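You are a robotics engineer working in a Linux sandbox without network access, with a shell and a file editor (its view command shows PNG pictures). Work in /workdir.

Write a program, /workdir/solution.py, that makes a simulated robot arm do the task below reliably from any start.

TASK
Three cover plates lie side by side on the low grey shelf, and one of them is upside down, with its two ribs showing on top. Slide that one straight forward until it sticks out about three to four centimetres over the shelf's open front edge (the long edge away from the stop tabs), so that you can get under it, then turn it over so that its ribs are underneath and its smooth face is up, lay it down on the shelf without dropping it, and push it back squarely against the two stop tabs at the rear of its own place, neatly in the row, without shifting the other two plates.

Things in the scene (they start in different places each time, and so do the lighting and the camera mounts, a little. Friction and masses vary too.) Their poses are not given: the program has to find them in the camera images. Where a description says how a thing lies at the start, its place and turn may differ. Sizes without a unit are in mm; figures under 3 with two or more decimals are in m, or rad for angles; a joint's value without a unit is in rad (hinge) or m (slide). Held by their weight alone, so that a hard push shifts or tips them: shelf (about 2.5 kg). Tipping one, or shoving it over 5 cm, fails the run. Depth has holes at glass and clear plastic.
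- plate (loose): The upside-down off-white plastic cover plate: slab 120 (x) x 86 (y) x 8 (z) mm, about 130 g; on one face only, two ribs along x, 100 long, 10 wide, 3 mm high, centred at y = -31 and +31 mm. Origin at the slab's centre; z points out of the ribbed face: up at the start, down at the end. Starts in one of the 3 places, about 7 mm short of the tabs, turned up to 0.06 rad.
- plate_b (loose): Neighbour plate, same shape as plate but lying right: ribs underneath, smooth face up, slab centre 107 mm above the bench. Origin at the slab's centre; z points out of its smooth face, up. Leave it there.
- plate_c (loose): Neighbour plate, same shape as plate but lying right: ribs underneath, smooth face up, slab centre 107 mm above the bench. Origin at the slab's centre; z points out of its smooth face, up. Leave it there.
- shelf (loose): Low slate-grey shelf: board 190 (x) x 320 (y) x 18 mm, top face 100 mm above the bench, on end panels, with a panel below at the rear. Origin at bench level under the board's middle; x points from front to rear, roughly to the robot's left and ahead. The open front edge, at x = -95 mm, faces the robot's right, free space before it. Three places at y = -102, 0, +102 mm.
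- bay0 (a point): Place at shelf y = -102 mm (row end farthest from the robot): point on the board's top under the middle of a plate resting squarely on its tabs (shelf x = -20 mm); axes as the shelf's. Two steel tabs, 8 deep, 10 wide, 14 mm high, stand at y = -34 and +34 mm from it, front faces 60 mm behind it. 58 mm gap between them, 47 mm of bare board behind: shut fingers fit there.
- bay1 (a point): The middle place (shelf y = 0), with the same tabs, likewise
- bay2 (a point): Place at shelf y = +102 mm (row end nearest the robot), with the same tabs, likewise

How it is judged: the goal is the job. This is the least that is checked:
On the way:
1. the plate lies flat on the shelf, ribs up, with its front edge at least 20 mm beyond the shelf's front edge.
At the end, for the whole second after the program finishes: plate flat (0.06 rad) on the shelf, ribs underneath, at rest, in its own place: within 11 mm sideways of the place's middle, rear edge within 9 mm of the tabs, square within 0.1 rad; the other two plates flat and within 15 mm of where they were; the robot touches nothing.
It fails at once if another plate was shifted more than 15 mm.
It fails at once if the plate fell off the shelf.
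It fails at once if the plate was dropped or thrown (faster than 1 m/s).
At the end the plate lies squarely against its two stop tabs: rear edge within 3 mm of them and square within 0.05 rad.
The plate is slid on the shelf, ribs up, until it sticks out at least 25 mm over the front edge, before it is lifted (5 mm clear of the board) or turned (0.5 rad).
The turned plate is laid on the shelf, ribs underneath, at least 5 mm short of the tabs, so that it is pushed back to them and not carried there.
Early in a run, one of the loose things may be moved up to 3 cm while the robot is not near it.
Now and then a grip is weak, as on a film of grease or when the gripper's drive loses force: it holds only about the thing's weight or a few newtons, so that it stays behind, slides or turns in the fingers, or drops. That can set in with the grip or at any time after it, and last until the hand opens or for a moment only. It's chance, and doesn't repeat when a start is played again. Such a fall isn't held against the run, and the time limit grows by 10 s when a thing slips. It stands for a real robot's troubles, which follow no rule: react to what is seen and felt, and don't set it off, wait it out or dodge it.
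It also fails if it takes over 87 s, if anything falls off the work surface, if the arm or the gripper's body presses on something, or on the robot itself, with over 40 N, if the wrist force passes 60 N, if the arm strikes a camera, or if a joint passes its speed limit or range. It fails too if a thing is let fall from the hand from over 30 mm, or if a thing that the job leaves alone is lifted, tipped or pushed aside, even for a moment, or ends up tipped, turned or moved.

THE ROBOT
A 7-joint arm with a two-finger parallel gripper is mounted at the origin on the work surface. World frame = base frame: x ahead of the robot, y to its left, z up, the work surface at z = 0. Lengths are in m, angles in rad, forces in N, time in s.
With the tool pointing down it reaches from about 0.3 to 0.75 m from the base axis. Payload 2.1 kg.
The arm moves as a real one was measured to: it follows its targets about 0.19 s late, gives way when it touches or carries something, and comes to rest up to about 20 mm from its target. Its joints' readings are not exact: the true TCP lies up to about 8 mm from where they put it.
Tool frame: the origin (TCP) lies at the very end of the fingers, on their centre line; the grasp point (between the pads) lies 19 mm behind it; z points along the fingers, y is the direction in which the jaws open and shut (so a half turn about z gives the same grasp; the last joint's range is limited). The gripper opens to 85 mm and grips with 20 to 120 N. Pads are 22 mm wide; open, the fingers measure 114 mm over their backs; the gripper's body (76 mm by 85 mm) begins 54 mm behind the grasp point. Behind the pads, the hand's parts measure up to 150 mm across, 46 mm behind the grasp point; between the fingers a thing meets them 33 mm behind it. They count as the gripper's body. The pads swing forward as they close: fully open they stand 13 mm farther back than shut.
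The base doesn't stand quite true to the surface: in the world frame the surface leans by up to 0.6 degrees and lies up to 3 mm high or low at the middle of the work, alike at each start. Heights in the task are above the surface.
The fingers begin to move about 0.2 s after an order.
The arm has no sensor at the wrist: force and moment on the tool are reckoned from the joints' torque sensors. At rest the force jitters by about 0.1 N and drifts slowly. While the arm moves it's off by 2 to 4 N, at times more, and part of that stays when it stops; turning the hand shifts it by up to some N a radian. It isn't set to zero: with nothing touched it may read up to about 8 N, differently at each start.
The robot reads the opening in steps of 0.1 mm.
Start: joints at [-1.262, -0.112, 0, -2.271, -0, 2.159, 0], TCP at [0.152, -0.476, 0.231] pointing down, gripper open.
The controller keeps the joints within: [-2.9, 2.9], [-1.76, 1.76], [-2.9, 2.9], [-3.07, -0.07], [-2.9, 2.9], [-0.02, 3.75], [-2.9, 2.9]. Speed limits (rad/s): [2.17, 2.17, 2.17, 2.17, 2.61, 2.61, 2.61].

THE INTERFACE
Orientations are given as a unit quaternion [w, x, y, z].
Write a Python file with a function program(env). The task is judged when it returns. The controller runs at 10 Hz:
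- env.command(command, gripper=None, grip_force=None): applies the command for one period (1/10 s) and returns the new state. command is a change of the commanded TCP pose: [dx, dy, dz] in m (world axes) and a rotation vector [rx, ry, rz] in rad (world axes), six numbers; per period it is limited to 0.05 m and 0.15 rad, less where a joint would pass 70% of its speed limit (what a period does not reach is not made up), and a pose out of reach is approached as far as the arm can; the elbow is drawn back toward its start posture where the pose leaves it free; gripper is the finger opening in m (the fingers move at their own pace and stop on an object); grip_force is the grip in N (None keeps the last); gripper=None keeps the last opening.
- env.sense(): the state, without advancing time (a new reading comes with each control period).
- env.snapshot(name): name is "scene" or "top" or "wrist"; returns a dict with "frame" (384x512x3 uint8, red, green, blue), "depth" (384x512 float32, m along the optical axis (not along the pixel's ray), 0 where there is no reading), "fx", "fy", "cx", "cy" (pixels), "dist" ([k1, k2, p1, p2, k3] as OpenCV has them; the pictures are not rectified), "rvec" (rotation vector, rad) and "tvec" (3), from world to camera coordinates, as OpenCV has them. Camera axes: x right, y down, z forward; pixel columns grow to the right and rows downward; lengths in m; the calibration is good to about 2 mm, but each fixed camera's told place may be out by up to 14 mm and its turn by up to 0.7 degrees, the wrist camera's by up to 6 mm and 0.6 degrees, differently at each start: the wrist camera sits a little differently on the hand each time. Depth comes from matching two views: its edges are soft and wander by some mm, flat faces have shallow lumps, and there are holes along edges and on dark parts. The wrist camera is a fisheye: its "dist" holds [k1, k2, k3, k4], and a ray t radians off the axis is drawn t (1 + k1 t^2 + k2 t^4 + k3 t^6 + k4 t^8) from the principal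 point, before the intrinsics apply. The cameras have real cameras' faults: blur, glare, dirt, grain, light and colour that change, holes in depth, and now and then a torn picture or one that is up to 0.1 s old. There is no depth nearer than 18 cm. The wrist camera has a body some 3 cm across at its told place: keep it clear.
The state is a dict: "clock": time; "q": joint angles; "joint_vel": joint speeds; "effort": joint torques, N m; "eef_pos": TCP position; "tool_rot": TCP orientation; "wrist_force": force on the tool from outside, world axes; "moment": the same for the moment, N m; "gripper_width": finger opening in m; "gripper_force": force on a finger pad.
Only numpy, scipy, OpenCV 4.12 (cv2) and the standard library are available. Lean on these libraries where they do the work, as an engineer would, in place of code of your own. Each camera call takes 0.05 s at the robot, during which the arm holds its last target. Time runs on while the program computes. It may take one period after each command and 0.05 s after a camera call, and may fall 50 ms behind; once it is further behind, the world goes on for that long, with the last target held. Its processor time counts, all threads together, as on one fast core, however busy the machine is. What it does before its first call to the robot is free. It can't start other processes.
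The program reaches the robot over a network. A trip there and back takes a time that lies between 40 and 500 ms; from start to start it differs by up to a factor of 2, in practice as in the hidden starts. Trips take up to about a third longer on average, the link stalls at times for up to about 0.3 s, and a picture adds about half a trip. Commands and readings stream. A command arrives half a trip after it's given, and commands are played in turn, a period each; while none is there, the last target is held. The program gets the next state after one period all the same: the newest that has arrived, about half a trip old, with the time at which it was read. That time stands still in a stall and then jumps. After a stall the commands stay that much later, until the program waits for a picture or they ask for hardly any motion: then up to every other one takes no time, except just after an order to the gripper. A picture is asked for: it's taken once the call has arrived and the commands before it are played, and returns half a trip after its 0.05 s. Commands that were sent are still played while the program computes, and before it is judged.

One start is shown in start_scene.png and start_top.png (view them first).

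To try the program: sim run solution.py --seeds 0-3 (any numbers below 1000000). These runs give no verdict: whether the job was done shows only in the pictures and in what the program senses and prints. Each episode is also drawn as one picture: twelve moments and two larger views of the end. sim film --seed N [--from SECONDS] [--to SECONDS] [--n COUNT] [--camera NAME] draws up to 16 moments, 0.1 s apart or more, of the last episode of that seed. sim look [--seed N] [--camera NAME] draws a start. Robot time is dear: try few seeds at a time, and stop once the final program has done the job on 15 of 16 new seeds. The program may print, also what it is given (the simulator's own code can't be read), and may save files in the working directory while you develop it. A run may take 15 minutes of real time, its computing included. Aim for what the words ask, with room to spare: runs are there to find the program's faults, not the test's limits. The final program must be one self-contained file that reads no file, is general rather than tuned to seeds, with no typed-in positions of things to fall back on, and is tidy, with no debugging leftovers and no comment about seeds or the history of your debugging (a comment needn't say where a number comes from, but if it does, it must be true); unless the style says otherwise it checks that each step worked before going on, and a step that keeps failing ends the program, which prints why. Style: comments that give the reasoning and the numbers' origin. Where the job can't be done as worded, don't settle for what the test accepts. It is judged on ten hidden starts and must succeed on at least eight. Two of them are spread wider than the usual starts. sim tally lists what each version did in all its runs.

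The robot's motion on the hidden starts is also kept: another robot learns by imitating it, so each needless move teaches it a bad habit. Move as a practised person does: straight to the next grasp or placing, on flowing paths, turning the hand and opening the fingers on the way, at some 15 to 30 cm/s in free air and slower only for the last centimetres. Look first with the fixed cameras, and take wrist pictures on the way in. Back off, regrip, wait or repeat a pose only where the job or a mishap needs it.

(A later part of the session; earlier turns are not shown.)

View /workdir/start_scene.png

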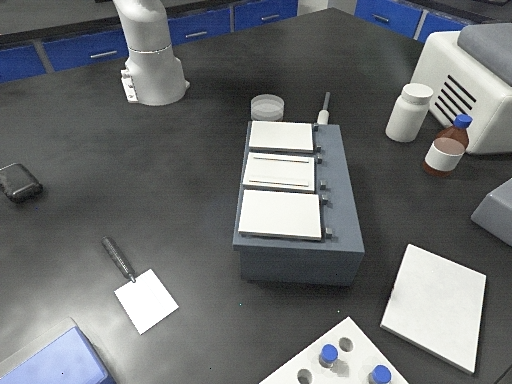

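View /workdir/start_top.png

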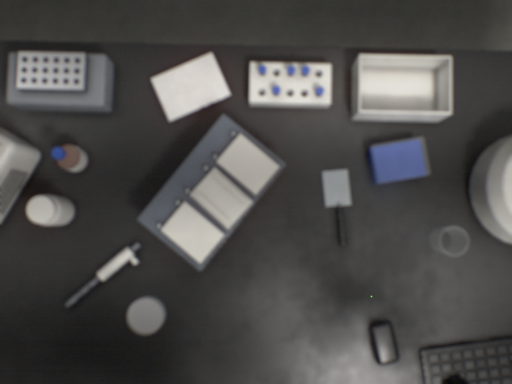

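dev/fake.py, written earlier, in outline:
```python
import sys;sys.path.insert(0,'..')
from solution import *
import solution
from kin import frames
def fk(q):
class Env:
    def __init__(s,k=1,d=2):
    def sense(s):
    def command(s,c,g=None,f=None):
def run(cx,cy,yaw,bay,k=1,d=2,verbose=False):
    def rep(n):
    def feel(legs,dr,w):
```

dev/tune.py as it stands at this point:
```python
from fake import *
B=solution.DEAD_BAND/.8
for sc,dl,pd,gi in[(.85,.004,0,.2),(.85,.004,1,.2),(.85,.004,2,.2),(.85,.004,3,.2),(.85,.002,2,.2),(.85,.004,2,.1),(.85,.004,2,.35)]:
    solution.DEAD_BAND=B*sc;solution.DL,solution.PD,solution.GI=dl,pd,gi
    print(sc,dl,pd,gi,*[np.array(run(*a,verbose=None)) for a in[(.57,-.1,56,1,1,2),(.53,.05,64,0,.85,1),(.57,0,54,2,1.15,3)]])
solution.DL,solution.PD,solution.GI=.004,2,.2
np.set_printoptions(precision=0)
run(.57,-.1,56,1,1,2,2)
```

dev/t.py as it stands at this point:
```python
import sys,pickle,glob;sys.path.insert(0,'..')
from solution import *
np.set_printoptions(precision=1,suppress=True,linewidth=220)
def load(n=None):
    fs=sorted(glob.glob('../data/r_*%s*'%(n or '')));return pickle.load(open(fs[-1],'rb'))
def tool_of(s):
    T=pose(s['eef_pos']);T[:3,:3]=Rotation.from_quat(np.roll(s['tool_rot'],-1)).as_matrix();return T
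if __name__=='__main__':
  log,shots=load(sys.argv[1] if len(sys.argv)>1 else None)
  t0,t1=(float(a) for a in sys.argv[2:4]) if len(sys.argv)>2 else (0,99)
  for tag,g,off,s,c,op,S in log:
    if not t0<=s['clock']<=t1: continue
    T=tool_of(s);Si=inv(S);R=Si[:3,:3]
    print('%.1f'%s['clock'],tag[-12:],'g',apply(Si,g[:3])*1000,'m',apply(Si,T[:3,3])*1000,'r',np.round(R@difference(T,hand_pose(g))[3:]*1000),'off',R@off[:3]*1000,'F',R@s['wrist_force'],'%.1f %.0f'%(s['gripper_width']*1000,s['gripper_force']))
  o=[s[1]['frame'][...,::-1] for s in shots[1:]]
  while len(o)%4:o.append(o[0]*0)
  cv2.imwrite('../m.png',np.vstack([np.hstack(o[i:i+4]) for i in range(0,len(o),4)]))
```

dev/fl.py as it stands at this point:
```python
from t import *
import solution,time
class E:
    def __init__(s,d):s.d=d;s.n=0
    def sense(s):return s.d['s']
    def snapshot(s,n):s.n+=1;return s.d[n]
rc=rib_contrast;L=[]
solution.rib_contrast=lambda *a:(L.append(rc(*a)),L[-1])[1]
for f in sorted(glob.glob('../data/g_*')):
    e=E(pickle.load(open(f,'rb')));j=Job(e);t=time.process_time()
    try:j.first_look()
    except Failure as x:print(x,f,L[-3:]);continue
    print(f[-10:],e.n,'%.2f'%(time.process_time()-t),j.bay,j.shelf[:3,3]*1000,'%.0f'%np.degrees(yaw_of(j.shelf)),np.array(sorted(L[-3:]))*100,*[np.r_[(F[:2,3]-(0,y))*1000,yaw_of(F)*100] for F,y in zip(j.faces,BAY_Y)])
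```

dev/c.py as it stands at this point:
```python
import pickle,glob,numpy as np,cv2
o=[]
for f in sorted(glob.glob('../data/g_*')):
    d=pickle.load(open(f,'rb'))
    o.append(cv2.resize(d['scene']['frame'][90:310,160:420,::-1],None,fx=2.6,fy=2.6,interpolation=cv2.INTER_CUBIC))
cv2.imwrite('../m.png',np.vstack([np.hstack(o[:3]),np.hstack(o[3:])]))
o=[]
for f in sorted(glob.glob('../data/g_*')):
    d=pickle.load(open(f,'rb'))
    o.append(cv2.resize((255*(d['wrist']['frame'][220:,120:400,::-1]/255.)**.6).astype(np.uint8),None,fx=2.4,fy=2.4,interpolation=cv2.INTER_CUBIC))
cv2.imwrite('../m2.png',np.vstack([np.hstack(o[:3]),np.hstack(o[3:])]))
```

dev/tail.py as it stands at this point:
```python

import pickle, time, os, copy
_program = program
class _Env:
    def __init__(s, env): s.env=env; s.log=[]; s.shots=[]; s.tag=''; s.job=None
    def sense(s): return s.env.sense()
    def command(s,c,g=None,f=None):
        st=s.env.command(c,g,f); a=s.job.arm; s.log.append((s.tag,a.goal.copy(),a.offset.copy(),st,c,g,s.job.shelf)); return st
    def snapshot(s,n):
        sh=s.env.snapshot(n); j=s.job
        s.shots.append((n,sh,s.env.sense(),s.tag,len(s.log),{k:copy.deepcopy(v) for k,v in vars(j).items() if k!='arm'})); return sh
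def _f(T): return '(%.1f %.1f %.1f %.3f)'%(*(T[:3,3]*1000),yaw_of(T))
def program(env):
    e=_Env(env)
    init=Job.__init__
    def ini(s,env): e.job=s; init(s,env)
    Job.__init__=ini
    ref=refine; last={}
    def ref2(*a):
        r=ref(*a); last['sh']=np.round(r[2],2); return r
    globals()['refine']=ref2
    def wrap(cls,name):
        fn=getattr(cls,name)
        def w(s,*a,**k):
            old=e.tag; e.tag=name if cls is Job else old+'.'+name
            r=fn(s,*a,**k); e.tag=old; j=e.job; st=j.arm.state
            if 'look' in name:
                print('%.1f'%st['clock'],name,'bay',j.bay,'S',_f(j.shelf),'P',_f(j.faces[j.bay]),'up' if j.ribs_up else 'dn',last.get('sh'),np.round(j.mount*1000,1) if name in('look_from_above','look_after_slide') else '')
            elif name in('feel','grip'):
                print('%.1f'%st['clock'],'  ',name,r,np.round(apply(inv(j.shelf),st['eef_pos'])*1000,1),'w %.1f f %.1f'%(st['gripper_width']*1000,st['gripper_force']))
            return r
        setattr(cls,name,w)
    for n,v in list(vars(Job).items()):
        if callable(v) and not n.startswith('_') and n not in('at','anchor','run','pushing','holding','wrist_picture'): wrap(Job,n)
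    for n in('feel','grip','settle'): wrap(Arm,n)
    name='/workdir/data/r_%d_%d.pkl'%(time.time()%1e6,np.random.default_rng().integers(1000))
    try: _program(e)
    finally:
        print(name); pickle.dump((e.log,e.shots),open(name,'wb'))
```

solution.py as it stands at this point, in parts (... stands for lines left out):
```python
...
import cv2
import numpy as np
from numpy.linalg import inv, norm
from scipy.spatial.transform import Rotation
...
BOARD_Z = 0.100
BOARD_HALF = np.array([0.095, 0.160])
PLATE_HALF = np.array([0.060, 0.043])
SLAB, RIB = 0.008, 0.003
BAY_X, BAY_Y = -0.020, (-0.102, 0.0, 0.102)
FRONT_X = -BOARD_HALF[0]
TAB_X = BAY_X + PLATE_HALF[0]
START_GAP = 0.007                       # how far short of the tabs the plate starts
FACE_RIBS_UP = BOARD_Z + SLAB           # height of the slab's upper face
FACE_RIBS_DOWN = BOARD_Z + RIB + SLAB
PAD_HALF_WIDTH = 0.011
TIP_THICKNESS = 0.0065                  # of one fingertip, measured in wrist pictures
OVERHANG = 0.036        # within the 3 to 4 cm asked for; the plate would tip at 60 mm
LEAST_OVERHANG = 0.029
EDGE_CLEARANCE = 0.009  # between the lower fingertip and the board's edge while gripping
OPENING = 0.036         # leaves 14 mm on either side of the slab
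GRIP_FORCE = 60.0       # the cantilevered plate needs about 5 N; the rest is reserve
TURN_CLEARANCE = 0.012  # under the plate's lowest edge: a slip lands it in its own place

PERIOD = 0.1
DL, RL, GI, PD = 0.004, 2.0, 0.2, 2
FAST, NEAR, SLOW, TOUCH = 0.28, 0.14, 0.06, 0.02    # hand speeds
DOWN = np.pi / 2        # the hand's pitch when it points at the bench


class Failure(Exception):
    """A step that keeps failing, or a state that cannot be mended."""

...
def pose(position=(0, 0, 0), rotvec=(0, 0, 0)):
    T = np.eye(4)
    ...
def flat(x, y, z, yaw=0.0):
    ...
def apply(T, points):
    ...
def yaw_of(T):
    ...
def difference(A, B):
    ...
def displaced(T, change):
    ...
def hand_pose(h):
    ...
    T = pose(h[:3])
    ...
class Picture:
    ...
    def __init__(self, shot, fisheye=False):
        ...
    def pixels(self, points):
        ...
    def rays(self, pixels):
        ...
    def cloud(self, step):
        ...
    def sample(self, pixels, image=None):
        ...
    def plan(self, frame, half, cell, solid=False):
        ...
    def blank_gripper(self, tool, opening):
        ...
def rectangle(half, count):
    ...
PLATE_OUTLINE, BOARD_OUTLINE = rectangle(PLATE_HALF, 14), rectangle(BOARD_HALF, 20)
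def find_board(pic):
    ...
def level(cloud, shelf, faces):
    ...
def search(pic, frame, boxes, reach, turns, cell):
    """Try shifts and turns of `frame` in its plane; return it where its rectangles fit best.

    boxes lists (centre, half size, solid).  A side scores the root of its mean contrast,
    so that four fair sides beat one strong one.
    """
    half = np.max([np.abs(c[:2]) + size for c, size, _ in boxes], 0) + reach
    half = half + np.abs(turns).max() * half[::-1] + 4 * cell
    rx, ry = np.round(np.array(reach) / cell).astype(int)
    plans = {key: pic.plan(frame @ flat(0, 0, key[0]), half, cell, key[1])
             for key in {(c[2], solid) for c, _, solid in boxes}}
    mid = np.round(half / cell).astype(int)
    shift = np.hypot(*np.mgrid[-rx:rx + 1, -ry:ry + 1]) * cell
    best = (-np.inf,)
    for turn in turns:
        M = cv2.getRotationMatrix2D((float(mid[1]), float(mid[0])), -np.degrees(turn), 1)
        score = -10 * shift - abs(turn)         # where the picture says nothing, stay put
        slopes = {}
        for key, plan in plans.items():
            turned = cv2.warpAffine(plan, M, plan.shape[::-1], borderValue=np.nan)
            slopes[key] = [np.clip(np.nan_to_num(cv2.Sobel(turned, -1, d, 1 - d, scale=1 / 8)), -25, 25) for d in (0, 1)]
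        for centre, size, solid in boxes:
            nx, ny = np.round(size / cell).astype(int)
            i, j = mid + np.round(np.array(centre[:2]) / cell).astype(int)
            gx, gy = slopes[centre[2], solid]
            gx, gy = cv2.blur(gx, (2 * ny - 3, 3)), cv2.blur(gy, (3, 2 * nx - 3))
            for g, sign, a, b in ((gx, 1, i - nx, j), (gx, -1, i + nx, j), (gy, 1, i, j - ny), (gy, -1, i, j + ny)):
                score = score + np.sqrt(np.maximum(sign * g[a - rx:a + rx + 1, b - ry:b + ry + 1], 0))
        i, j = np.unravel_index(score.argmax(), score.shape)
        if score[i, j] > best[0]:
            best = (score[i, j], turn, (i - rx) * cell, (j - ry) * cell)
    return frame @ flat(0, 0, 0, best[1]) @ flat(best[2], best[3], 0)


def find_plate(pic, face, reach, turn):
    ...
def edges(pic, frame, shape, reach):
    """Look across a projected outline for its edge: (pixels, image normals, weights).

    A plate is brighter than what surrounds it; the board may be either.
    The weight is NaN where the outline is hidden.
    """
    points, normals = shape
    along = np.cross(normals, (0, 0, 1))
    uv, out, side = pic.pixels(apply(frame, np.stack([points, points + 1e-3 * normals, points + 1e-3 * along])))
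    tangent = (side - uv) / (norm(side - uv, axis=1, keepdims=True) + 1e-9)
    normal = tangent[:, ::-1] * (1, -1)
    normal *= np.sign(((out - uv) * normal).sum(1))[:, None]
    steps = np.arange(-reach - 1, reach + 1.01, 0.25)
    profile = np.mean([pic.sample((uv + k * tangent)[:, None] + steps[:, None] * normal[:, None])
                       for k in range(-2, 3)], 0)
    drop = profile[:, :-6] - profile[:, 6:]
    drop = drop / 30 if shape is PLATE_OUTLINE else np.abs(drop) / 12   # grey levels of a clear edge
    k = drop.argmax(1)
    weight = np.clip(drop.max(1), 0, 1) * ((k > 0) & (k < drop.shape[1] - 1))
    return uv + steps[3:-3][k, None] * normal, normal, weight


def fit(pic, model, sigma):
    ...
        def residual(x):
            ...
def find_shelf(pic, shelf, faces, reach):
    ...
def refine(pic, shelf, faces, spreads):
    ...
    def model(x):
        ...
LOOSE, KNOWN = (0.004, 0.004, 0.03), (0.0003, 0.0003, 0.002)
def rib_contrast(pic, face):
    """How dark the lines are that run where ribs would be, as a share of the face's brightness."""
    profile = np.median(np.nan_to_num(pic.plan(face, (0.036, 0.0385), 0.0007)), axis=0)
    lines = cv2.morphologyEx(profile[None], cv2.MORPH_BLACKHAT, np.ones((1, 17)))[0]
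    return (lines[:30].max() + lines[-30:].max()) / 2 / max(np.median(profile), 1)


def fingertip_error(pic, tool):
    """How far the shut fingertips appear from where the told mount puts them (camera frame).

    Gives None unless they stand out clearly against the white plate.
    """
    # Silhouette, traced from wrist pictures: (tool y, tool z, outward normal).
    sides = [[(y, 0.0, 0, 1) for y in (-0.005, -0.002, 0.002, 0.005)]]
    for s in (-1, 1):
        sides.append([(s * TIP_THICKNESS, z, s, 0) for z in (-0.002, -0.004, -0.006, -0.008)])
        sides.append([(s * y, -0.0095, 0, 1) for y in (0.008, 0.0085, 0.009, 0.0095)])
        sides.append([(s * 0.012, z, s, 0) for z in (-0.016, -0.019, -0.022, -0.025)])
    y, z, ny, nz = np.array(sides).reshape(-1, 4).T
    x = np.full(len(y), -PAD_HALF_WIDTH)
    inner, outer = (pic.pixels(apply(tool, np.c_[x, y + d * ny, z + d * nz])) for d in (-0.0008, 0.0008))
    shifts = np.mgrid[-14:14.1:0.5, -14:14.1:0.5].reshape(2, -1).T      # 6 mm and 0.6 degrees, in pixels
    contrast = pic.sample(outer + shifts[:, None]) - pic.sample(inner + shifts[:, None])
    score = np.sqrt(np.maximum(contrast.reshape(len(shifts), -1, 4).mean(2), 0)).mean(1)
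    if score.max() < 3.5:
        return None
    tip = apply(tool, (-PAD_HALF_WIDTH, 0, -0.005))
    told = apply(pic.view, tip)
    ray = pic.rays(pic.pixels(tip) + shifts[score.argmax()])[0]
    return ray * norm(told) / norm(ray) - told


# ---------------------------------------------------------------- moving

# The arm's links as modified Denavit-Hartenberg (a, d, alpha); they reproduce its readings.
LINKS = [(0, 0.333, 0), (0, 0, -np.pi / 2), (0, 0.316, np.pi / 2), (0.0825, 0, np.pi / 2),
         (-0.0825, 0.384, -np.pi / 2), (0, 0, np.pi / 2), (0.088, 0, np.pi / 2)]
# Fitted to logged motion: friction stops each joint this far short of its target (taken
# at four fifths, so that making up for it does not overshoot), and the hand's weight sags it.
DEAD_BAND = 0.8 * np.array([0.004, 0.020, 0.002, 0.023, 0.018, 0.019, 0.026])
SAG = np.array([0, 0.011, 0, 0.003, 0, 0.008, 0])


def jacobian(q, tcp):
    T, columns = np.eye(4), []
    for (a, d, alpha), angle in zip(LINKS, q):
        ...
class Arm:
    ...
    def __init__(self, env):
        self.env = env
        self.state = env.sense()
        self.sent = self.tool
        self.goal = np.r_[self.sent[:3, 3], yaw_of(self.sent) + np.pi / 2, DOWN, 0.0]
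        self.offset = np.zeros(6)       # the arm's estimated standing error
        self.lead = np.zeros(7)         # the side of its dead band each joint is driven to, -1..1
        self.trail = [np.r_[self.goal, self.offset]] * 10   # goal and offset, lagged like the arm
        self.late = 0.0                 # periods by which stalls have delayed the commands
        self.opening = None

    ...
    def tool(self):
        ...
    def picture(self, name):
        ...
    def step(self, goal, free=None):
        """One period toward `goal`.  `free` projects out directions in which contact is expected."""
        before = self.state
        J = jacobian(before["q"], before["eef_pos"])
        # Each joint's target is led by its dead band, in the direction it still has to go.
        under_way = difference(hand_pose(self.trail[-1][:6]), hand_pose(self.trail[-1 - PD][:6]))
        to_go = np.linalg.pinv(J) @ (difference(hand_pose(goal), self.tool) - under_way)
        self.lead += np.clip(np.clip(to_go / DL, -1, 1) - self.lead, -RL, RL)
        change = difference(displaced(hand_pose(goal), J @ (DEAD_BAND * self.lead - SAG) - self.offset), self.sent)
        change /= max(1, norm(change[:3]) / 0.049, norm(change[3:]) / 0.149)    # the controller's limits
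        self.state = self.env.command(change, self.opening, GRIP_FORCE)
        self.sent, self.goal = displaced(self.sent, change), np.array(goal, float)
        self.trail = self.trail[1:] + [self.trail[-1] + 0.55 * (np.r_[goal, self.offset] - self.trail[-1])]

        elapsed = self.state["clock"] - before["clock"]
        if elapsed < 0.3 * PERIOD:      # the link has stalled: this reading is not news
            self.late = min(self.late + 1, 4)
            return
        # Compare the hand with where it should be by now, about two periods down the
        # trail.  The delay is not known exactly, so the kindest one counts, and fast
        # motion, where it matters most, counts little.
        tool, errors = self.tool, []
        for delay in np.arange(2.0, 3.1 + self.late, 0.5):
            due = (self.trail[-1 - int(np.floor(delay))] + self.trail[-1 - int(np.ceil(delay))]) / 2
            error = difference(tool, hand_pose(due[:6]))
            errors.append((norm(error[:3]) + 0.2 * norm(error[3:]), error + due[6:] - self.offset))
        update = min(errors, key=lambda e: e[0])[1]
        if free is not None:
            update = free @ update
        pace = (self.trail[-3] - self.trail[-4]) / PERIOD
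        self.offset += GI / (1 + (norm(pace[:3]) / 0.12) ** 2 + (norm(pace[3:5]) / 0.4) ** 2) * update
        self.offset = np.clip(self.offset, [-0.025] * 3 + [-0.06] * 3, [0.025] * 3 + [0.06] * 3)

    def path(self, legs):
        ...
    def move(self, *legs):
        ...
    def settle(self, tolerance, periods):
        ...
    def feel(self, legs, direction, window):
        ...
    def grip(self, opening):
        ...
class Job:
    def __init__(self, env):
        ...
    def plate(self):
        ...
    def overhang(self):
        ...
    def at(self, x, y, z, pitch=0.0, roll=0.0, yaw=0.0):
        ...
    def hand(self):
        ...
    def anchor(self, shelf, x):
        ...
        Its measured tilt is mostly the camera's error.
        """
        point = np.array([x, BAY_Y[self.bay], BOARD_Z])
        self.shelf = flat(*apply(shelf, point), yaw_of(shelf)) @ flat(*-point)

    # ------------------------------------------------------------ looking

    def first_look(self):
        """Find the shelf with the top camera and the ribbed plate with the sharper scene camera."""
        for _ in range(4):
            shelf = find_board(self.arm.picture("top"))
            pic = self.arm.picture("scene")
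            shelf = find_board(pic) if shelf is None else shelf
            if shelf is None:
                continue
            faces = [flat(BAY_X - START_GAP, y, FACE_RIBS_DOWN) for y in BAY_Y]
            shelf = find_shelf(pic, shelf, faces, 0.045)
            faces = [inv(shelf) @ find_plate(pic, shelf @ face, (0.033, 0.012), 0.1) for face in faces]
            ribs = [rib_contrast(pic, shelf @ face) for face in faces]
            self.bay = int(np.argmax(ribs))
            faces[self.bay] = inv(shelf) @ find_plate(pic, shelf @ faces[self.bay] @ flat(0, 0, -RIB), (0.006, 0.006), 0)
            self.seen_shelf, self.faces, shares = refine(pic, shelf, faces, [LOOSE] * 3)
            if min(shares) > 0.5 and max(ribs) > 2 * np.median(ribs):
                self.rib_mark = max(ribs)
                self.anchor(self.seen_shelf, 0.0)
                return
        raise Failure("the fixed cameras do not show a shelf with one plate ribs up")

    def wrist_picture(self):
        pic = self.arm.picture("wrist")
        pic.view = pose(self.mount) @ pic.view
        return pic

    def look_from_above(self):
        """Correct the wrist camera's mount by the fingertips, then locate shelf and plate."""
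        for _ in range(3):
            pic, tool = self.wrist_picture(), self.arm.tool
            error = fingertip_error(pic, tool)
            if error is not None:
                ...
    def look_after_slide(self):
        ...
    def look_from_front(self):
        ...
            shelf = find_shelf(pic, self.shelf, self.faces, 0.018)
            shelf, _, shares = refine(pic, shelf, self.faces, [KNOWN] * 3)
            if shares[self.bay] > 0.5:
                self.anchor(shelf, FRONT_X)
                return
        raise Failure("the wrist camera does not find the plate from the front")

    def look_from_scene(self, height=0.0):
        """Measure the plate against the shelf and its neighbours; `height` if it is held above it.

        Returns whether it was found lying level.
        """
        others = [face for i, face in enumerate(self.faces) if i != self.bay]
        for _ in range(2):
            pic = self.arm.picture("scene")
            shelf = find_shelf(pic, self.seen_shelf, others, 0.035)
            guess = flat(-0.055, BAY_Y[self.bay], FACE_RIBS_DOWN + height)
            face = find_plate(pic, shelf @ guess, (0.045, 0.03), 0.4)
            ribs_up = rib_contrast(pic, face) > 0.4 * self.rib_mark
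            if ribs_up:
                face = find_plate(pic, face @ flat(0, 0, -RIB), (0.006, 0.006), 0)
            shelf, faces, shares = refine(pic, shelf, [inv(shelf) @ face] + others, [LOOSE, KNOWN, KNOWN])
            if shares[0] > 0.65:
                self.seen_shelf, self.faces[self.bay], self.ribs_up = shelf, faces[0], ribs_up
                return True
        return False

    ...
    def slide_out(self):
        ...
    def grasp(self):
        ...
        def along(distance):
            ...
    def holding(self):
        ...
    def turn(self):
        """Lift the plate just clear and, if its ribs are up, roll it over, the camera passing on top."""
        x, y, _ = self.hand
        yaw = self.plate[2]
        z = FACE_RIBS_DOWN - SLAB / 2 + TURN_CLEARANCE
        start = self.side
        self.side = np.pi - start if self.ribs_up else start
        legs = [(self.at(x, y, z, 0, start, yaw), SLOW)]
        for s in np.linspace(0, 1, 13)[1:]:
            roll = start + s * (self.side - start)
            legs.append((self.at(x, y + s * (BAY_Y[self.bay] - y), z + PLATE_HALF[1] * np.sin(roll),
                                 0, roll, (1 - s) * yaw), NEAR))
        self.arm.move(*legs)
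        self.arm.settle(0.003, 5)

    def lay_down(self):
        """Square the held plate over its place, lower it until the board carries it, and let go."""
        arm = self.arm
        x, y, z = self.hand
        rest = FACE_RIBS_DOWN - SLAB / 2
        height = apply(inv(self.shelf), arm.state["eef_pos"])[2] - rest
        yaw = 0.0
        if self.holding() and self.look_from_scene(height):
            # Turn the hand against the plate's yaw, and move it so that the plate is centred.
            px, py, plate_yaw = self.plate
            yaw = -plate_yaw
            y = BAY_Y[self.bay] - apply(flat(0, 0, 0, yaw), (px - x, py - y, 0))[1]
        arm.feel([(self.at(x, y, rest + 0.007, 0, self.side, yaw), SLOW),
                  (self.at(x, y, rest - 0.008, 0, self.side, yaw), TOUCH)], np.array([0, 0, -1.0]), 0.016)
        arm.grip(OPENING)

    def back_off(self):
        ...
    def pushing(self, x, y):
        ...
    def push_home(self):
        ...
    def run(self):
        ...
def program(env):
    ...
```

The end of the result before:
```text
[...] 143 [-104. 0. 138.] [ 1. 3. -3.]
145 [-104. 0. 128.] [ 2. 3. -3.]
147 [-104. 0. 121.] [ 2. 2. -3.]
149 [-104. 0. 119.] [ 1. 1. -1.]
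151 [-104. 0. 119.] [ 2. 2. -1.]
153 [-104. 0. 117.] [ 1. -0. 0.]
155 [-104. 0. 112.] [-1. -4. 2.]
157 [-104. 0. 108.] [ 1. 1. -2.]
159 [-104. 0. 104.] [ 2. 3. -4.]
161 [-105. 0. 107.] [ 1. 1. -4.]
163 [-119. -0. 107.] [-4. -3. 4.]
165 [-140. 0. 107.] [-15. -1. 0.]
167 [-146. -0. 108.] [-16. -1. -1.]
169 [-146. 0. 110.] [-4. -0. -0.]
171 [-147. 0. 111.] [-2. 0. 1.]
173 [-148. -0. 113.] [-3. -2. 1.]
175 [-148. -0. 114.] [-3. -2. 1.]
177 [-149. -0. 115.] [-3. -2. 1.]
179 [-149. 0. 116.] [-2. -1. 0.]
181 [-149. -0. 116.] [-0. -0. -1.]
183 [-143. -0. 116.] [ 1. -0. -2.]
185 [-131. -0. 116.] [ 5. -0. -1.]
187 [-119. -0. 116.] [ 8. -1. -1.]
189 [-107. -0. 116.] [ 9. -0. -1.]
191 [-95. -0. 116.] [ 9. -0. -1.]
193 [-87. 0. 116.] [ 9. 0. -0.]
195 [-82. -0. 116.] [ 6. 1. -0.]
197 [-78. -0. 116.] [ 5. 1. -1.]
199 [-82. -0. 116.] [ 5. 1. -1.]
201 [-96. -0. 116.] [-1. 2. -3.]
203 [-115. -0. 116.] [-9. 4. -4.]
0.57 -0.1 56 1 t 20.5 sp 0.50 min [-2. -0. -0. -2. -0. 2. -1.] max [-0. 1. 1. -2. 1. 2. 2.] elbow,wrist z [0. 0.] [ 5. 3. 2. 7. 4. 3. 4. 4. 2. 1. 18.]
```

```bash
cd /workdir; python3 - <<'E'
s=open('solution.py').read()
a=s.index("        under_way = ");b=s.index("        self.lead += ")
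s=s[:a]+"""        J_inv = np.linalg.pinv(J)
        to_go = J_inv @ difference(hand_pose(goal), self.tool) + PD * (np.eye(7) - J_inv @ J) @ before["joint_vel"]
"""+s[b:]
open('solution.py','w').write(s)
E
cd dev; cat > tune.py <<'E'
from fake import *
B=solution.DEAD_BAND/.8
for sc,dl,pd,gi in[(.85,.004,0,.2),(.85,.004,.15,.2),(.85,.004,.3,.2),(.85,.004,.5,.2),(.85,.002,.3,.2),(.85,.004,.3,.1),(.85,.004,.3,.35),(.95,.004,.3,.2),(.95,.003,.3,.1)]:
    solution.DEAD_BAND=B*sc;solution.DL,solution.PD,solution.GI=dl,pd,gi
    print(sc,dl,pd,gi,*[np.array(run(*a,verbose=None)) for a in[(.57,-.1,56,1,1,2),(.53,.05,64,0,.85,1),(.57,0,54,2,1.15,2),(.57,0,60,1,1.0,3)]])
E
python3 tune.py
```

```text
0.85 0.004 0 0.2 [ 2.61  6.29  3.16 20.6 ] [ 2.11  9.    1.89 20.7 ] [ 2.99 13.74  2.66 21.3 ] [ 2.61 10.95  2.77 21.1 ]
0.85 0.004 0.15 0.2 [ 2.04  6.08  2.09 20.5 ] [ 1.58  5.39  1.82 21.  ] [ 2.78 13.51  2.59 21.6 ] [ 2.32 10.79  2.43 21.1 ]
0.85 0.004 0.3 0.2 [ 1.88  5.84  2.18 20.4 ] [ 1.27  5.27  1.56 20.8 ] [ 2.7  14.57  2.73 21.9 ] [ 2.11 10.81  2.2  21.2 ]
0.85 0.004 0.5 0.2 [ 1.75  5.78  2.17 20.9 ] [ 1.29  5.07  1.69 20.7 ] [ 2.55 14.57  2.6  21.9 ] [ 2.02 10.43  2.12 21.3 ]
0.85 0.002 0.3 0.2 [ 1.8   5.94  2.04 20.8 ] [ 1.27  5.23  1.56 20.9 ] [ 2.71 15.91  2.75 21.9 ] [ 2.11 10.79  2.19 21.2 ]
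0.85 0.004 0.3 0.1 [ 2.13  6.89  2.25 20.9 ] [ 1.21  5.42  1.24 20.4 ] [ 2.98 15.67  2.83 21.9 ] [ 2.18 10.11  2.2  21.5 ]
0.85 0.004 0.3 0.35 [ 1.73  5.37  2.06 20.5 ] [ 1.2   4.94  1.69 21.  ] [ 2.56 12.4   2.76 22.1 ] [ 2.12 11.5   2.28 21.  ]
0.95 0.004 0.3 0.2 [ 1.44  5.52  1.63 20.2 ] [ 1.41  5.11  1.61 20.9 ] [ 2.21 13.65  2.28 21.7 ] [ 1.79 11.67  1.92 21.  ]
0.95 0.003 0.3 0.1 [ 1.55  6.5   1.61 20.6 ] [ 1.37  5.56  1.57 20.7 ] [ 2.44 17.    2.35 21.5 ] [ 1.78 10.94  1.89 21.  ]
```

```bash
cd /workdir; python3 - <<'E'
s=open('solution.py').read()
s=s.replace("DL, RL, GI, PD = 0.004, 2.0, 0.2, 2\n","").replace("self.offset += GI /","self.offset += 0.3 /")
s=s.replace("at four fifths","at nine tenths").replace("DEAD_BAND = 0.8 *","DEAD_BAND = 0.9 *")
s=s.replace("""        self.lead = np.zeros(7)         # the side of its dead band each joint is driven to, -1..1
""","")
a=s.index("        # Each joint's target is led");b=s.index("        change /= max(1,")
s=s[:a]+'''        # Each joint's target is led by its dead band, in the direction it still has to go:
        # toward the goal, and along with the controller's own slow drift of the elbow.
        J_inv = np.linalg.pinv(J)
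        drift = (np.eye(7) - J_inv @ J) @ before["joint_vel"]
        to_go = J_inv @ difference(hand_pose(goal), self.tool) + 0.35 * drift
        lead = DEAD_BAND * np.clip(to_go / 0.004, -1, 1) - SAG
        change = difference(displaced(hand_pose(goal), J @ lead - self.offset), self.sent)
'''+s[b:]
# side faces
s=s.replace("""    so that four fair sides beat one strong one.
""","""    so that four fair sides beat one strong one.  Where a plate's side face shows, the
    contrast may lie at its upper or its lower edge, depending on the light: both count.
""")
s=s.replace("4 * cell\n","4 * cell + 0.03\n")
s=s.replace("""    shift = np.hypot(*np.mgrid""","""    eye = apply(inv(pic.view @ frame), (0, 0, 0))
    shift = np.hypot(*np.mgrid""")
a=s.index("            for g, sign, a, b in ((gx");b=s.index("        i, j = np.unravel_index(score.argmax()")
s=s[:a]+'''            to_eye = eye - centre
            for g, axis, n in ((gx, 0, nx), (gy, 1, ny)):
                for sign in (-1, 1):
                    skirt = min(SLAB * (sign * to_eye[axis] - size[axis]) / to_eye[2], 0.03)
                    lines = {n} if solid or skirt < 0 else {n, n + round(skirt / cell)}
                    contrast = 0
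                    for line in lines:
                        a, b = np.add((i, j), np.eye(2, dtype=int)[axis] * sign * line)
                        contrast = contrast + np.maximum(-sign * g[a - rx:a + rx + 1, b - ry:b + ry + 1], 0)
                    score = score + np.sqrt(contrast)
'''+s[b:]
a=s.index("    uv, out, side = pic.pixels");b=s.index("    k = drop.argmax(1)")
s=s[:a]+'''    uv, out, side, below = pic.pixels(apply(frame, [points, points + 1e-3 * normals, points + 1e-3 * along,
                                                    points - (0, 0, SLAB)]))
    tangent = (side - uv) / (norm(side - uv, axis=1, keepdims=True) + 1e-9)
    normal = tangent[:, ::-1] * (1, -1)
    normal *= np.sign(((out - uv) * normal).sum(1))[:, None]
    steps = np.arange(-reach - 1, reach + 1.01, 0.25)

    def darkening(start):
        profile = np.mean([pic.sample((start + k * tangent)[:, None] + steps[:, None] * normal[:, None])
                           for k in range(-2, 3)], 0)
        return profile[:, :-6] - profile[:, 6:]

    # A clear edge is some 30 grey levels on a plate and 12 on the board.
    if shape is PLATE_OUTLINE:
        skirt = ((below - uv) * normal).sum(1, keepdims=True)
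        lower = np.maximum(darkening(uv + skirt * normal), 0)
        drop = (darkening(uv) + np.where(skirt > 0, 0.8 * lower, 0)) / 30
    else:
        drop = np.abs(darkening(uv)) / 12
'''+s[b:]
open('solution.py','w').write(s)
E
cd dev; cat > cue.py <<'E'
from t import *
def dip(cloud,face):
    p=apply(inv(face),cloud);m=(abs(p[:,0])<.045)&(abs(p[:,1])<.018)&(abs(p[:,2])<.01);return -np.mean(p[m,2])*1000
def rough(pic,face):
    pr=np.mean(pic.plan(face,(.04,.034),.001),0);x=np.linspace(-1,1,len(pr))
    return np.std(pr-np.polyval(np.polyfit(x,pr,2),x))/np.median(pr)*100
for f in sorted(glob.glob('../data/g_*')):
    d=pickle.load(open(f,'rb'));top=Picture(d['top']);sc=Picture(d['scene']);S=find_board(top);o=[]
    for pic in(sc,top):
        faces=[flat(BAY_X-START_GAP,y,FACE_RIBS_DOWN) for y in BAY_Y]
        s=find_shelf(pic,S,faces,.045 if pic is sc else .015)
        fs=[find_plate(pic,s@F,(.033,.012),.1) for F in faces];c=pic.cloud(2)
        o+=[np.array([rib_contrast(pic,F)*100 for F in fs]),np.array([dip(c,F) for F in fs])]
    print(f[-10:-4],*o,np.array([rough(top,F) for F in fs]))
E
python3 cue.py
```

```text
406609 [ 0.1 27.6  1.5] [-0.6  3.  -0.9] [3.8 6.2 2.8] [-0.5  2.  -1.5] [0.1 1.  0. ]
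406619 [ 0.2  0.1 18.7] [-0.1 -0.5  1.2] [3.6 3.5 7.1] [-0.6 -1.2  1.5] [0.1 0.1 1. ]
406745 [26.1  2.9  2.9] [ 1.  -1.4  0.3] [7.6 5.9 6.5] [ 1.8 -1.5 -0.3] [1.2 0.2 0.2]
407291 [27.8  1.8  2. ] [ 1.  -1.   0.1] [6.2 2.6 2.5] [ 2.1 -1.5  0. ] [1.  0.1 0. ]
410499 [ 0.6  0.4 21.7] [ 0.2 -1.   1.4] [6.4 5.2 9.3] [-0.1 -1.   1.9] [0.4 0.3 1.8]
410542 [ 0.5 27.4  2.4] [-0.7  2.4 -0.9] [3.4 6.3 2.7] [-0.3  2.  -0.2] [0.1 0.7 0.1]
136401 [ 0.3  0.6 15.3] [ 0.2 -0.9  1.6] [3.  3.3 7.3] [ 0.6 -0.9  0.5] [0.  0.1 1.1]
136415 [ 0.7 29.7  1.4] [-0.4  2.9 -0.9] [0.1 0.5 0.1] [-0.9  2.7 -0.7] [0. 0. 0.]
136459 [ 1.1 28.5  1.3] [-0.5  2.2 -0.6] [ 5.8 11.   6.1] [-0.8  1.9 -0.2] [0.2 1.9 0.4]
136486 [19.   2.9  7.6] [ 0.7 -1.1  0. ] [8.8 6.1 5.5] [ 2.6 -1.7 -0.9] [1.4 0.1 0.2]
140601 [ 0.2  0.3 24.3] [ 0.1 -0.5  1.6] [0.3 1.8 6.4] [ 0.3 -1.5  0.5] [0.  0.1 1. ]
140635 [30.3  1.2  2.2] [ 0.9 -1.2  0.3] [5.  2.  1.9] [ 1.5 -0.4 -0.1] [0.7 0.  0. ]
140699 [ 0.2 14.6  1.7] [-0.4  2.4 -0.9] [2.1 5.4 2.6] [-1.   2.4 -0.6] [0.  0.7 0. ]
140716 [ 0.3 28.2  1. ] [-0.4  1.9 -0.7] [5.2 9.  5.4] [-1.   2.1 -0.4] [0.2 1.4 0.2]
144765 [15.8  2.7  4.7] [ 0.9 -0.9 -0. ] [6.7 3.2 4.3] [ 1.2 -0.3 -0.4] [1.1 0.  0.1]
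144786 [15.2  1.6  4.1] [ 0.9 -0.8  0. ] [6.3 3.8 3.9] [ 1.  -1.  -0.7] [1. 0. 0.]
144792 [9.8 1.3 1.4] [ 1.3 -1.5  0.1] [5.3 2.9 2.5] [ 1.6 -0.9 -0.9] [0.9 0.  0.1]
144905 [ 0.1  0.5 14.1] [-0.  -0.7  1.8] [2.9 2.8 5. ] [ 0.4 -1.4  1.5] [0.1 0.1 0.7]
149113 [ 0.1  0.4 18.9] [ 0.1 -0.9  1.9] [4.1 3.8 8.1] [-0.1 -0.2  1.5] [0.1 0.1 0.9]
149161 [ 0.1  0.1 18.9] [ 0.3 -0.9  1.2] [5.3 6.1 9.5] [ 0.7 -0.7  1.3] [0.2 0.2 1.3]
149271 [ 0.8 22.8  0.6] [-0.5  2.2 -0.8] [1.2 3.6 0.8] [-1.   2.4 -0.4] [0.  0.4 0. ]
149385 [ 0.1 26.7  0.9] [-0.8  2.1 -0.4] [1.4 5.5 4.4] [-1.1  1.9 -0.4] [0.  0.5 0.3]
153345 [ 0.1  0.1 14.4] [ 0.1 -0.8  1.3] [ 3.9  4.8 10.3] [-0.4 -1.7  1.8] [0.1 0.1 1.7]
153397 [ 0.1 26.3  1.9] [-0.4  2.2 -0.7] [5.4 9.1 5.3] [-0.9  3.1 -0.9] [0.1 1.5 0.1]
153482 [20.   0.5  0.6] [ 1.1 -1.2  0.1] [7.9 4.6 3.2] [ 0.7 -1.4 -0.1] [1.6 0.1 0. ]
153656 [11.6  0.4  1. ] [ 0.8 -1.  -0.2] [7.4 3.8 4.1] [ 1.  -1.1  0.1] [1.2 0.1 0.1]
157713 [ 0.1 21.8  1. ] [-0.6  1.9 -0.9] [4.2 7.9 4. ] [ 0.1  2.8 -0.4] [0.1 0.9 0. ]
157720 [8.3 0.2 2. ] [ 0.7 -1.   0.2] [9.2 6.1 5.5] [ 1.7 -1.6  1.1] [1.9 0.1 0.1]
157783 [1.1 0.2 2.8] [ 1.1 -1.4 -0.1] [5.9 3.2 3.6] [ 1.1 -0.9  0.3] [1.1 0.1 0.1]
157818 [ 0.1  0.7 26.5] [-0.1 -0.9  1.3] [3.8 4.6 7.7] [ 0.5 -1.5  1.3] [0.1 0.1 1.4]
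```

```bash
cd /workdir; python3 - <<'E'
s=open('solution.py').read()
a=s.index("    def first_look");b=s.index("    def wrist_picture")
s=s[:a]+'''    def first_look(self):
        """Find the shelf, and weigh both fixed cameras' evidence for which plate is ribs up."""
        evidence = np.zeros(3)
        for _ in range(4):
            top, scene = self.arm.picture("top"), self.arm.picture("scene")
            rough = find_board(top)
            rough = find_board(scene) if rough is None else rough
            if rough is None:
                continue
            row = [flat(BAY_X - START_GAP, y, FACE_RIBS_DOWN) for y in BAY_Y]
            for pic in (top, scene):
                shelf = find_shelf(pic, rough, row, 0.045)  # the cameras disagree by up to 3 cm
                faces = [find_plate(pic, shelf @ face, (0.033, 0.012), 0.1) for face in row]
                # Either picture may be overexposed, so depth votes too: between the ribs the
                # face is 3 mm lower.  Each cue is scaled by about its scatter on smooth plates.
                cloud = pic.cloud(3)
                evidence += [rib_contrast(pic, face) / 0.02 + hollow(cloud, face) / 0.001 for face in faces]
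            self.bay = int(np.argmax(evidence))
            faces[self.bay] = find_plate(scene, faces[self.bay] @ flat(0, 0, -RIB), (0.006, 0.006), 0)
            self.seen_shelf, self.faces, shares = refine(scene, shelf, [inv(shelf) @ f for f in faces], [LOOSE] * 3)
            if min(shares) > 0.5 and evidence.max() - np.median(evidence) > 1.5:
                self.rib_mark = rib_contrast(scene, self.seen_shelf @ self.faces[self.bay])
                self.anchor(self.seen_shelf, 0.0)
                return
        raise Failure("the fixed cameras do not show a shelf with one plate ribs up")

'''+s[b:]
s=s.replace('''def fingertip_error''','''def hollow(cloud, face):
    """How far the middle of a plate lies below `face`."""
    p = apply(inv(face), cloud)
    middle = (np.abs(p) < (0.045, 0.018, 0.01)).all(1)
    return -p[middle, 2].mean() if middle.sum() > 10 else 0.0


def fingertip_error''')
s=s.replace("""            ribs_up = rib_contrast(pic, face) > 0.4 * self.rib_mark
""","""            # If the light never showed the ribs, only the grip can tell whether it was turned.
            ribs_up = rib_contrast(pic, face) > 0.5 * self.rib_mark if self.rib_mark > 0.07 else self.ribs_up
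""")
s=s.replace("""        self.arm.settle(0.003, 5)
""","""        self.arm.settle(0.003, 5)
        if self.holding():
            self.ribs_up = False
""")
open('solution.py','w').write(s)
E
cd dev; cat > rp.py <<'E'
# replay the looks of logged runs and draw the fits
from t import *
import solution,copy,time
def _f(T): return '(%.1f %.1f %.1f %.3f)'%(*(T[:3,3]*1000),yaw_of(T))
rf=solution.refine;last={}
def ref2(pic,sh,fa,sp):
    r=rf(pic,sh,fa,sp);last.update(pic=pic,r=r,init=(sh,fa));return r
solution.refine=ref2
class E:
    def __init__(s,shots,k):s.shots=shots;s.k=k;s.n=0
    def sense(s):return s.shots[s.k][2]
    def snapshot(s,n):
        if n=='top':return s.shots[s.k-1][1]
        s.n+=1
        if s.n>1: raise Failure('again')
        return s.shots[s.k][1]
def replay(name,only=None):
    log,shots=load(name);o=[]
    for k,(n,sh,st,tag,i,vs) in enumerate(shots):
        if n=='top' or (only and not any(w in tag for w in only)):continue
        j=Job(E(shots,k));vars(j).update(copy.deepcopy(vs));a=()
        if tag=='look_from_scene' and abs(st['gripper_width']-.008)<.004: a=(apply(inv(j.shelf),st['eef_pos'])[2]-.107,)
        t=time.process_time()
        try:r=getattr(j,tag)(*a);r='ok'
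        except Failure as x:r=x
        t=time.process_time()-t
        pic=last['pic'];S,F,shares=last['r']
        print(name,k,tag,r,'%.2f'%t,_f(S),np.round(difference(S,flat(0,0,0,yaw_of(S)))[3:5]*1000),_f(j.faces[j.bay]),np.array(shares)*100,j.mount*1000)
        im=(255*(sh['frame'][...,::-1]/255.)**.8).astype(np.uint8);im[np.isnan(pic.grey)]+=np.uint8([0,40,0]);z=1.3 if n=='wrist' else 2.4
        im=cv2.resize(im,None,fx=z,fy=z,interpolation=cv2.INTER_CUBIC)
        for (S_,F_),col in((last['init'],(255,160,0)),((S,F),(0,0,255))):
            for f,shp in[(S_@flat(0,0,.1),BOARD_OUTLINE)]+[(S_@f,PLATE_OUTLINE) for f in F_]:
                for u in (pic.pixels(apply(f,shp[0]))+.5)*z-.5:
                    if abs(u).max()<5000: cv2.circle(im,(int(round(u[0])),int(round(u[1]))),1,col,-1)
        c=(pic.pixels(apply(S,(-.02,0,.1)))*z).round()+.5 if n!='wrist' else np.array([332.5,249.5])
        o.append(cv2.getRectSubPix(im,(500,500),tuple(c)))
    return o
if __name__=='__main__':
    only=[a[1:] for a in sys.argv[1:] if a[0]=='+'];names=[a for a in sys.argv[1:] if a[0]!='+'] or [None]
    o=sum((replay(n,only) for n in names),[])
    while len(o)%4:o.append(o[0]*0)
    cv2.imwrite('../m.png',np.vstack([np.hstack(o[i:i+4]) for i in range(0,len(o),4)]))
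E
python3 rp.py; python3 fl.py | cut -c1-45,62-
```

View /workdir/m.png

```text
None 1 first_look ok 0.22 (572.0 -104.6 -7.9 0.989) [9. 4.] (-27.5 -2.2 108.0 0.031) [100. 100. 100.] [0. 0. 0.]
None 2 look_from_above ok 0.05 (574.8 -112.5 -0.6 1.000) [-26.  -5.] (-27.7 -2.2 108.0 0.031) [100. 100.] [-1.9  3.8 -0.6]
None 3 look_after_slide ok 0.03 (571.4 -109.4 4.5 1.007) [2. 2.] (-66.9 -15.3 108.0 0.096) [87.5 64.3] [-2.   2.9 -4.7]
None 4 look_from_front ok 0.04 (564.4 -109.0 -9.9 0.997) [-22.  19.] (-67.1 -12.9 108.0 0.094) [ 45.8  59.1 100. ] [-2.   2.9 -4.7]
None 5 look_from_front ok 0.04 (564.7 -108.9 -10.0 0.995) [-22.  18.] (-67.1 -12.9 108.0 0.094) [ 50.   54.5 100. ] [-2.   2.9 -4.7]
None 6 look_from_front ok 0.05 (564.6 -109.4 -9.8 0.995) [-23.  18.] (-67.1 -12.9 108.0 0.094) [ 54.2  55.8 100. ] [-2.   2.9 -4.7]
406609.pkl 2 0.28 1 [ 572.4 -105.4   -8. ] 57] [-26.1  -1.5   1.9] [-27.5  -2.1   3.1] [-25.8   0.5  -0.7]
406619.pkl 2 0.12 2 [586.7  68.   -8. ] 63 [ -25.9  -1.2   0.1] [-27.8   0.4   2.1] [-27.1   1.7  -4.2]
406745.pkl 2 0.12 0 [506.5   9.1  -6.8] 53 [ -27.9   0.6  -5.6] [-26.9   0.8   0.6] [-27.4  -0.7  -2.8]
407291.pkl 2 0.12 0 [528.9   7.5   7. ] 52 [ -26.7   1.4   2.5] [-25.9   2.5  -3.4] [-25.7  -1.7  -2.6]
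410499.pkl 2 0.11 2 [573.9 -20.3   7.9] 61 [ -27.6  -0.4  -2.1] [-28.3   1.6   0.9] [-25.9   2.4  -3.8]
410542.pkl 2 0.11 1 [549.7 -17.7   0.7] 53 [ -26.1  -1.4  -2.2] [-28.4  -1.7  -4.3] [-26.1  -0.2  -0.5]
136401.pkl 2 0.11 2 [596.9 116.1   2.6] 56 [ -26.3   0.9  -2. ] [-27.4   3.3  -0.7] [-27.1   0.1   2.5]
136415.pkl 2 0.11 1 [539.6  26.8   1.5] 67 [ -27.1  -1.3  -2.3] [-25.4   1.4   5. ] [-28.1  -0.2   1.5]
136459.pkl 2 0.12 1 [540.8 -74.5   2.9] 65 [ -27.8   1.1   1.4] [-27.3   0.4   0.7] [-25.9  -0.8   2.2]
136486.pkl 2 0.12 0 [553.6 -40.9  -7.9] 64 [ -25.9   1.   -4.2] [-28.1   0.1  -0.3] [-26.2  -0.1   0.1]
140601.pkl 2 0.11 2 [559.4 -32.8  -5.4] 52 [ -25.9   0.6   1.6] [-28.7   3.5   0.2] [-27.6   0.5  -4.1]
140635.pkl 2 0.13 0 [531.3 -25.5  -0.7] 65 [ -27.7  -1.9  -0.1] [-26.6  -0.   -2.6] [-28.6   0.3   0.6]
140699.pkl 2 0.13 1 [575.1  55.6 -11.7] 55 [ -25.8   2.   -0.5] [-27.4  -0.7  -5.7] [-28.2   0.3   0.1]
140716.pkl 2 0.13 1 [611.7  54.   -3. ] 56 [ -25.2   1.2   1.4] [-27.9   1.9  -6. ] [-28.   -1.   -0.7]
144765.pkl 2 0.12 0 [519.1  44.9  -0.1] 69 [ -25.7   1.    2.9] [-26.    0.4   0.1] [-26.8   0.2  -1.9]
144786.pkl 2 0.12 0 [537.9 -69.5  -8.5] 58 [ -26.7  -0.   -4.9] [-27.2  -0.2   1.6] [-27.5   1.1   2.4]
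144792.pkl 2 0.12 0 [604.7 136.2  -2.3] 66 [1.4  -2.5  -0.9] [-26.2  -0.2  -2.7] [-28.3  -0.4  -1.3]
144905.pkl 2 0.12 2 [550.2 -30.  -13.1] 69 [ -28.    0.5  -0.8] [-27.1  -1.1  -2.3] [-26.6   1.4  -2.5]
149113.pkl 2 0.11 2 [518.9 -88.4   7.2] 53 [ -26.1   1.1   0.9] [-27.2   4.    1.1] [-26.2   0.8  -4.5]
149161.pkl 2 0.17 2 [522.2 -83.3   0.8] 64 [ -26.2   1.   -0.5] [-26.   -0.5   0. ] [-27.2   1.2   4.4]
149271.pkl 2 0.17 1 [578.7  28.8  -7.8] 58 [ -28.3   0.9  -1.9] [-27.    2.5   0.2] [-26.   -0.8  -0.3]
149385.pkl 2 0.17 1 [582.1 -53.2  -0.8] 63 [ -27.9  -1.8  -2. ] [-26.2  -0.4   2.5] [-27.7   1.5  -0.6]
153345.pkl 2 0.17 2 [556.7  10.1  -2.2] 54 [ -26.6   1.   -1. ] [-26.8   3.5  -1.4] [-28.4   1.4  -3.5]
153397.pkl 2 0.17 1 [551.8 -53.7  -8.7] 62 [ -26.6   1.4  -0.7] [-27.    0.7  -5.3] [-26.   -1.1   0.3]
153482.pkl 2 0.17 0 [597.5  43.7  -9. ] 65 [ -28.2   0.8   3.7] [-26.8   3.7  -3.1] [-26.5   0.5   1. ]
153656.pkl 2 0.18 0 [ 553.5 -134.   -13.4] 58] [-29.5  -0.3   3.2] [-29.9  -0.5   0.2] [-28.8   2.6   1.9]
157713.pkl 2 0.17 1 [584.2 -84.4  -4.7] 63 [ -26.3   1.9   0.2] [-27.    0.1   3.1] [-25.9   0.4  -2.2]
157720.pkl 2 0.17 0 [540.3  37.7  -5.9] 65 [0.5   2.3   1.2] [-27.9   2.8   0.6] [-28.2  -7.4   1.9]
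157783.pkl 2 0.17 0 [558.   -2.9 -14.5] 57 [0.4  -1.6  -0.9] [-26.9  -4.8   2.7] [-26.3  -3.6  -1.3]
157818.pkl 2 0.13 2 [565.    5.8  -9.5] 62 [ -28.3   1.5  -2.5] [-25.8  -1.9  -2.2] [-28.4   3.1   4.1]
```

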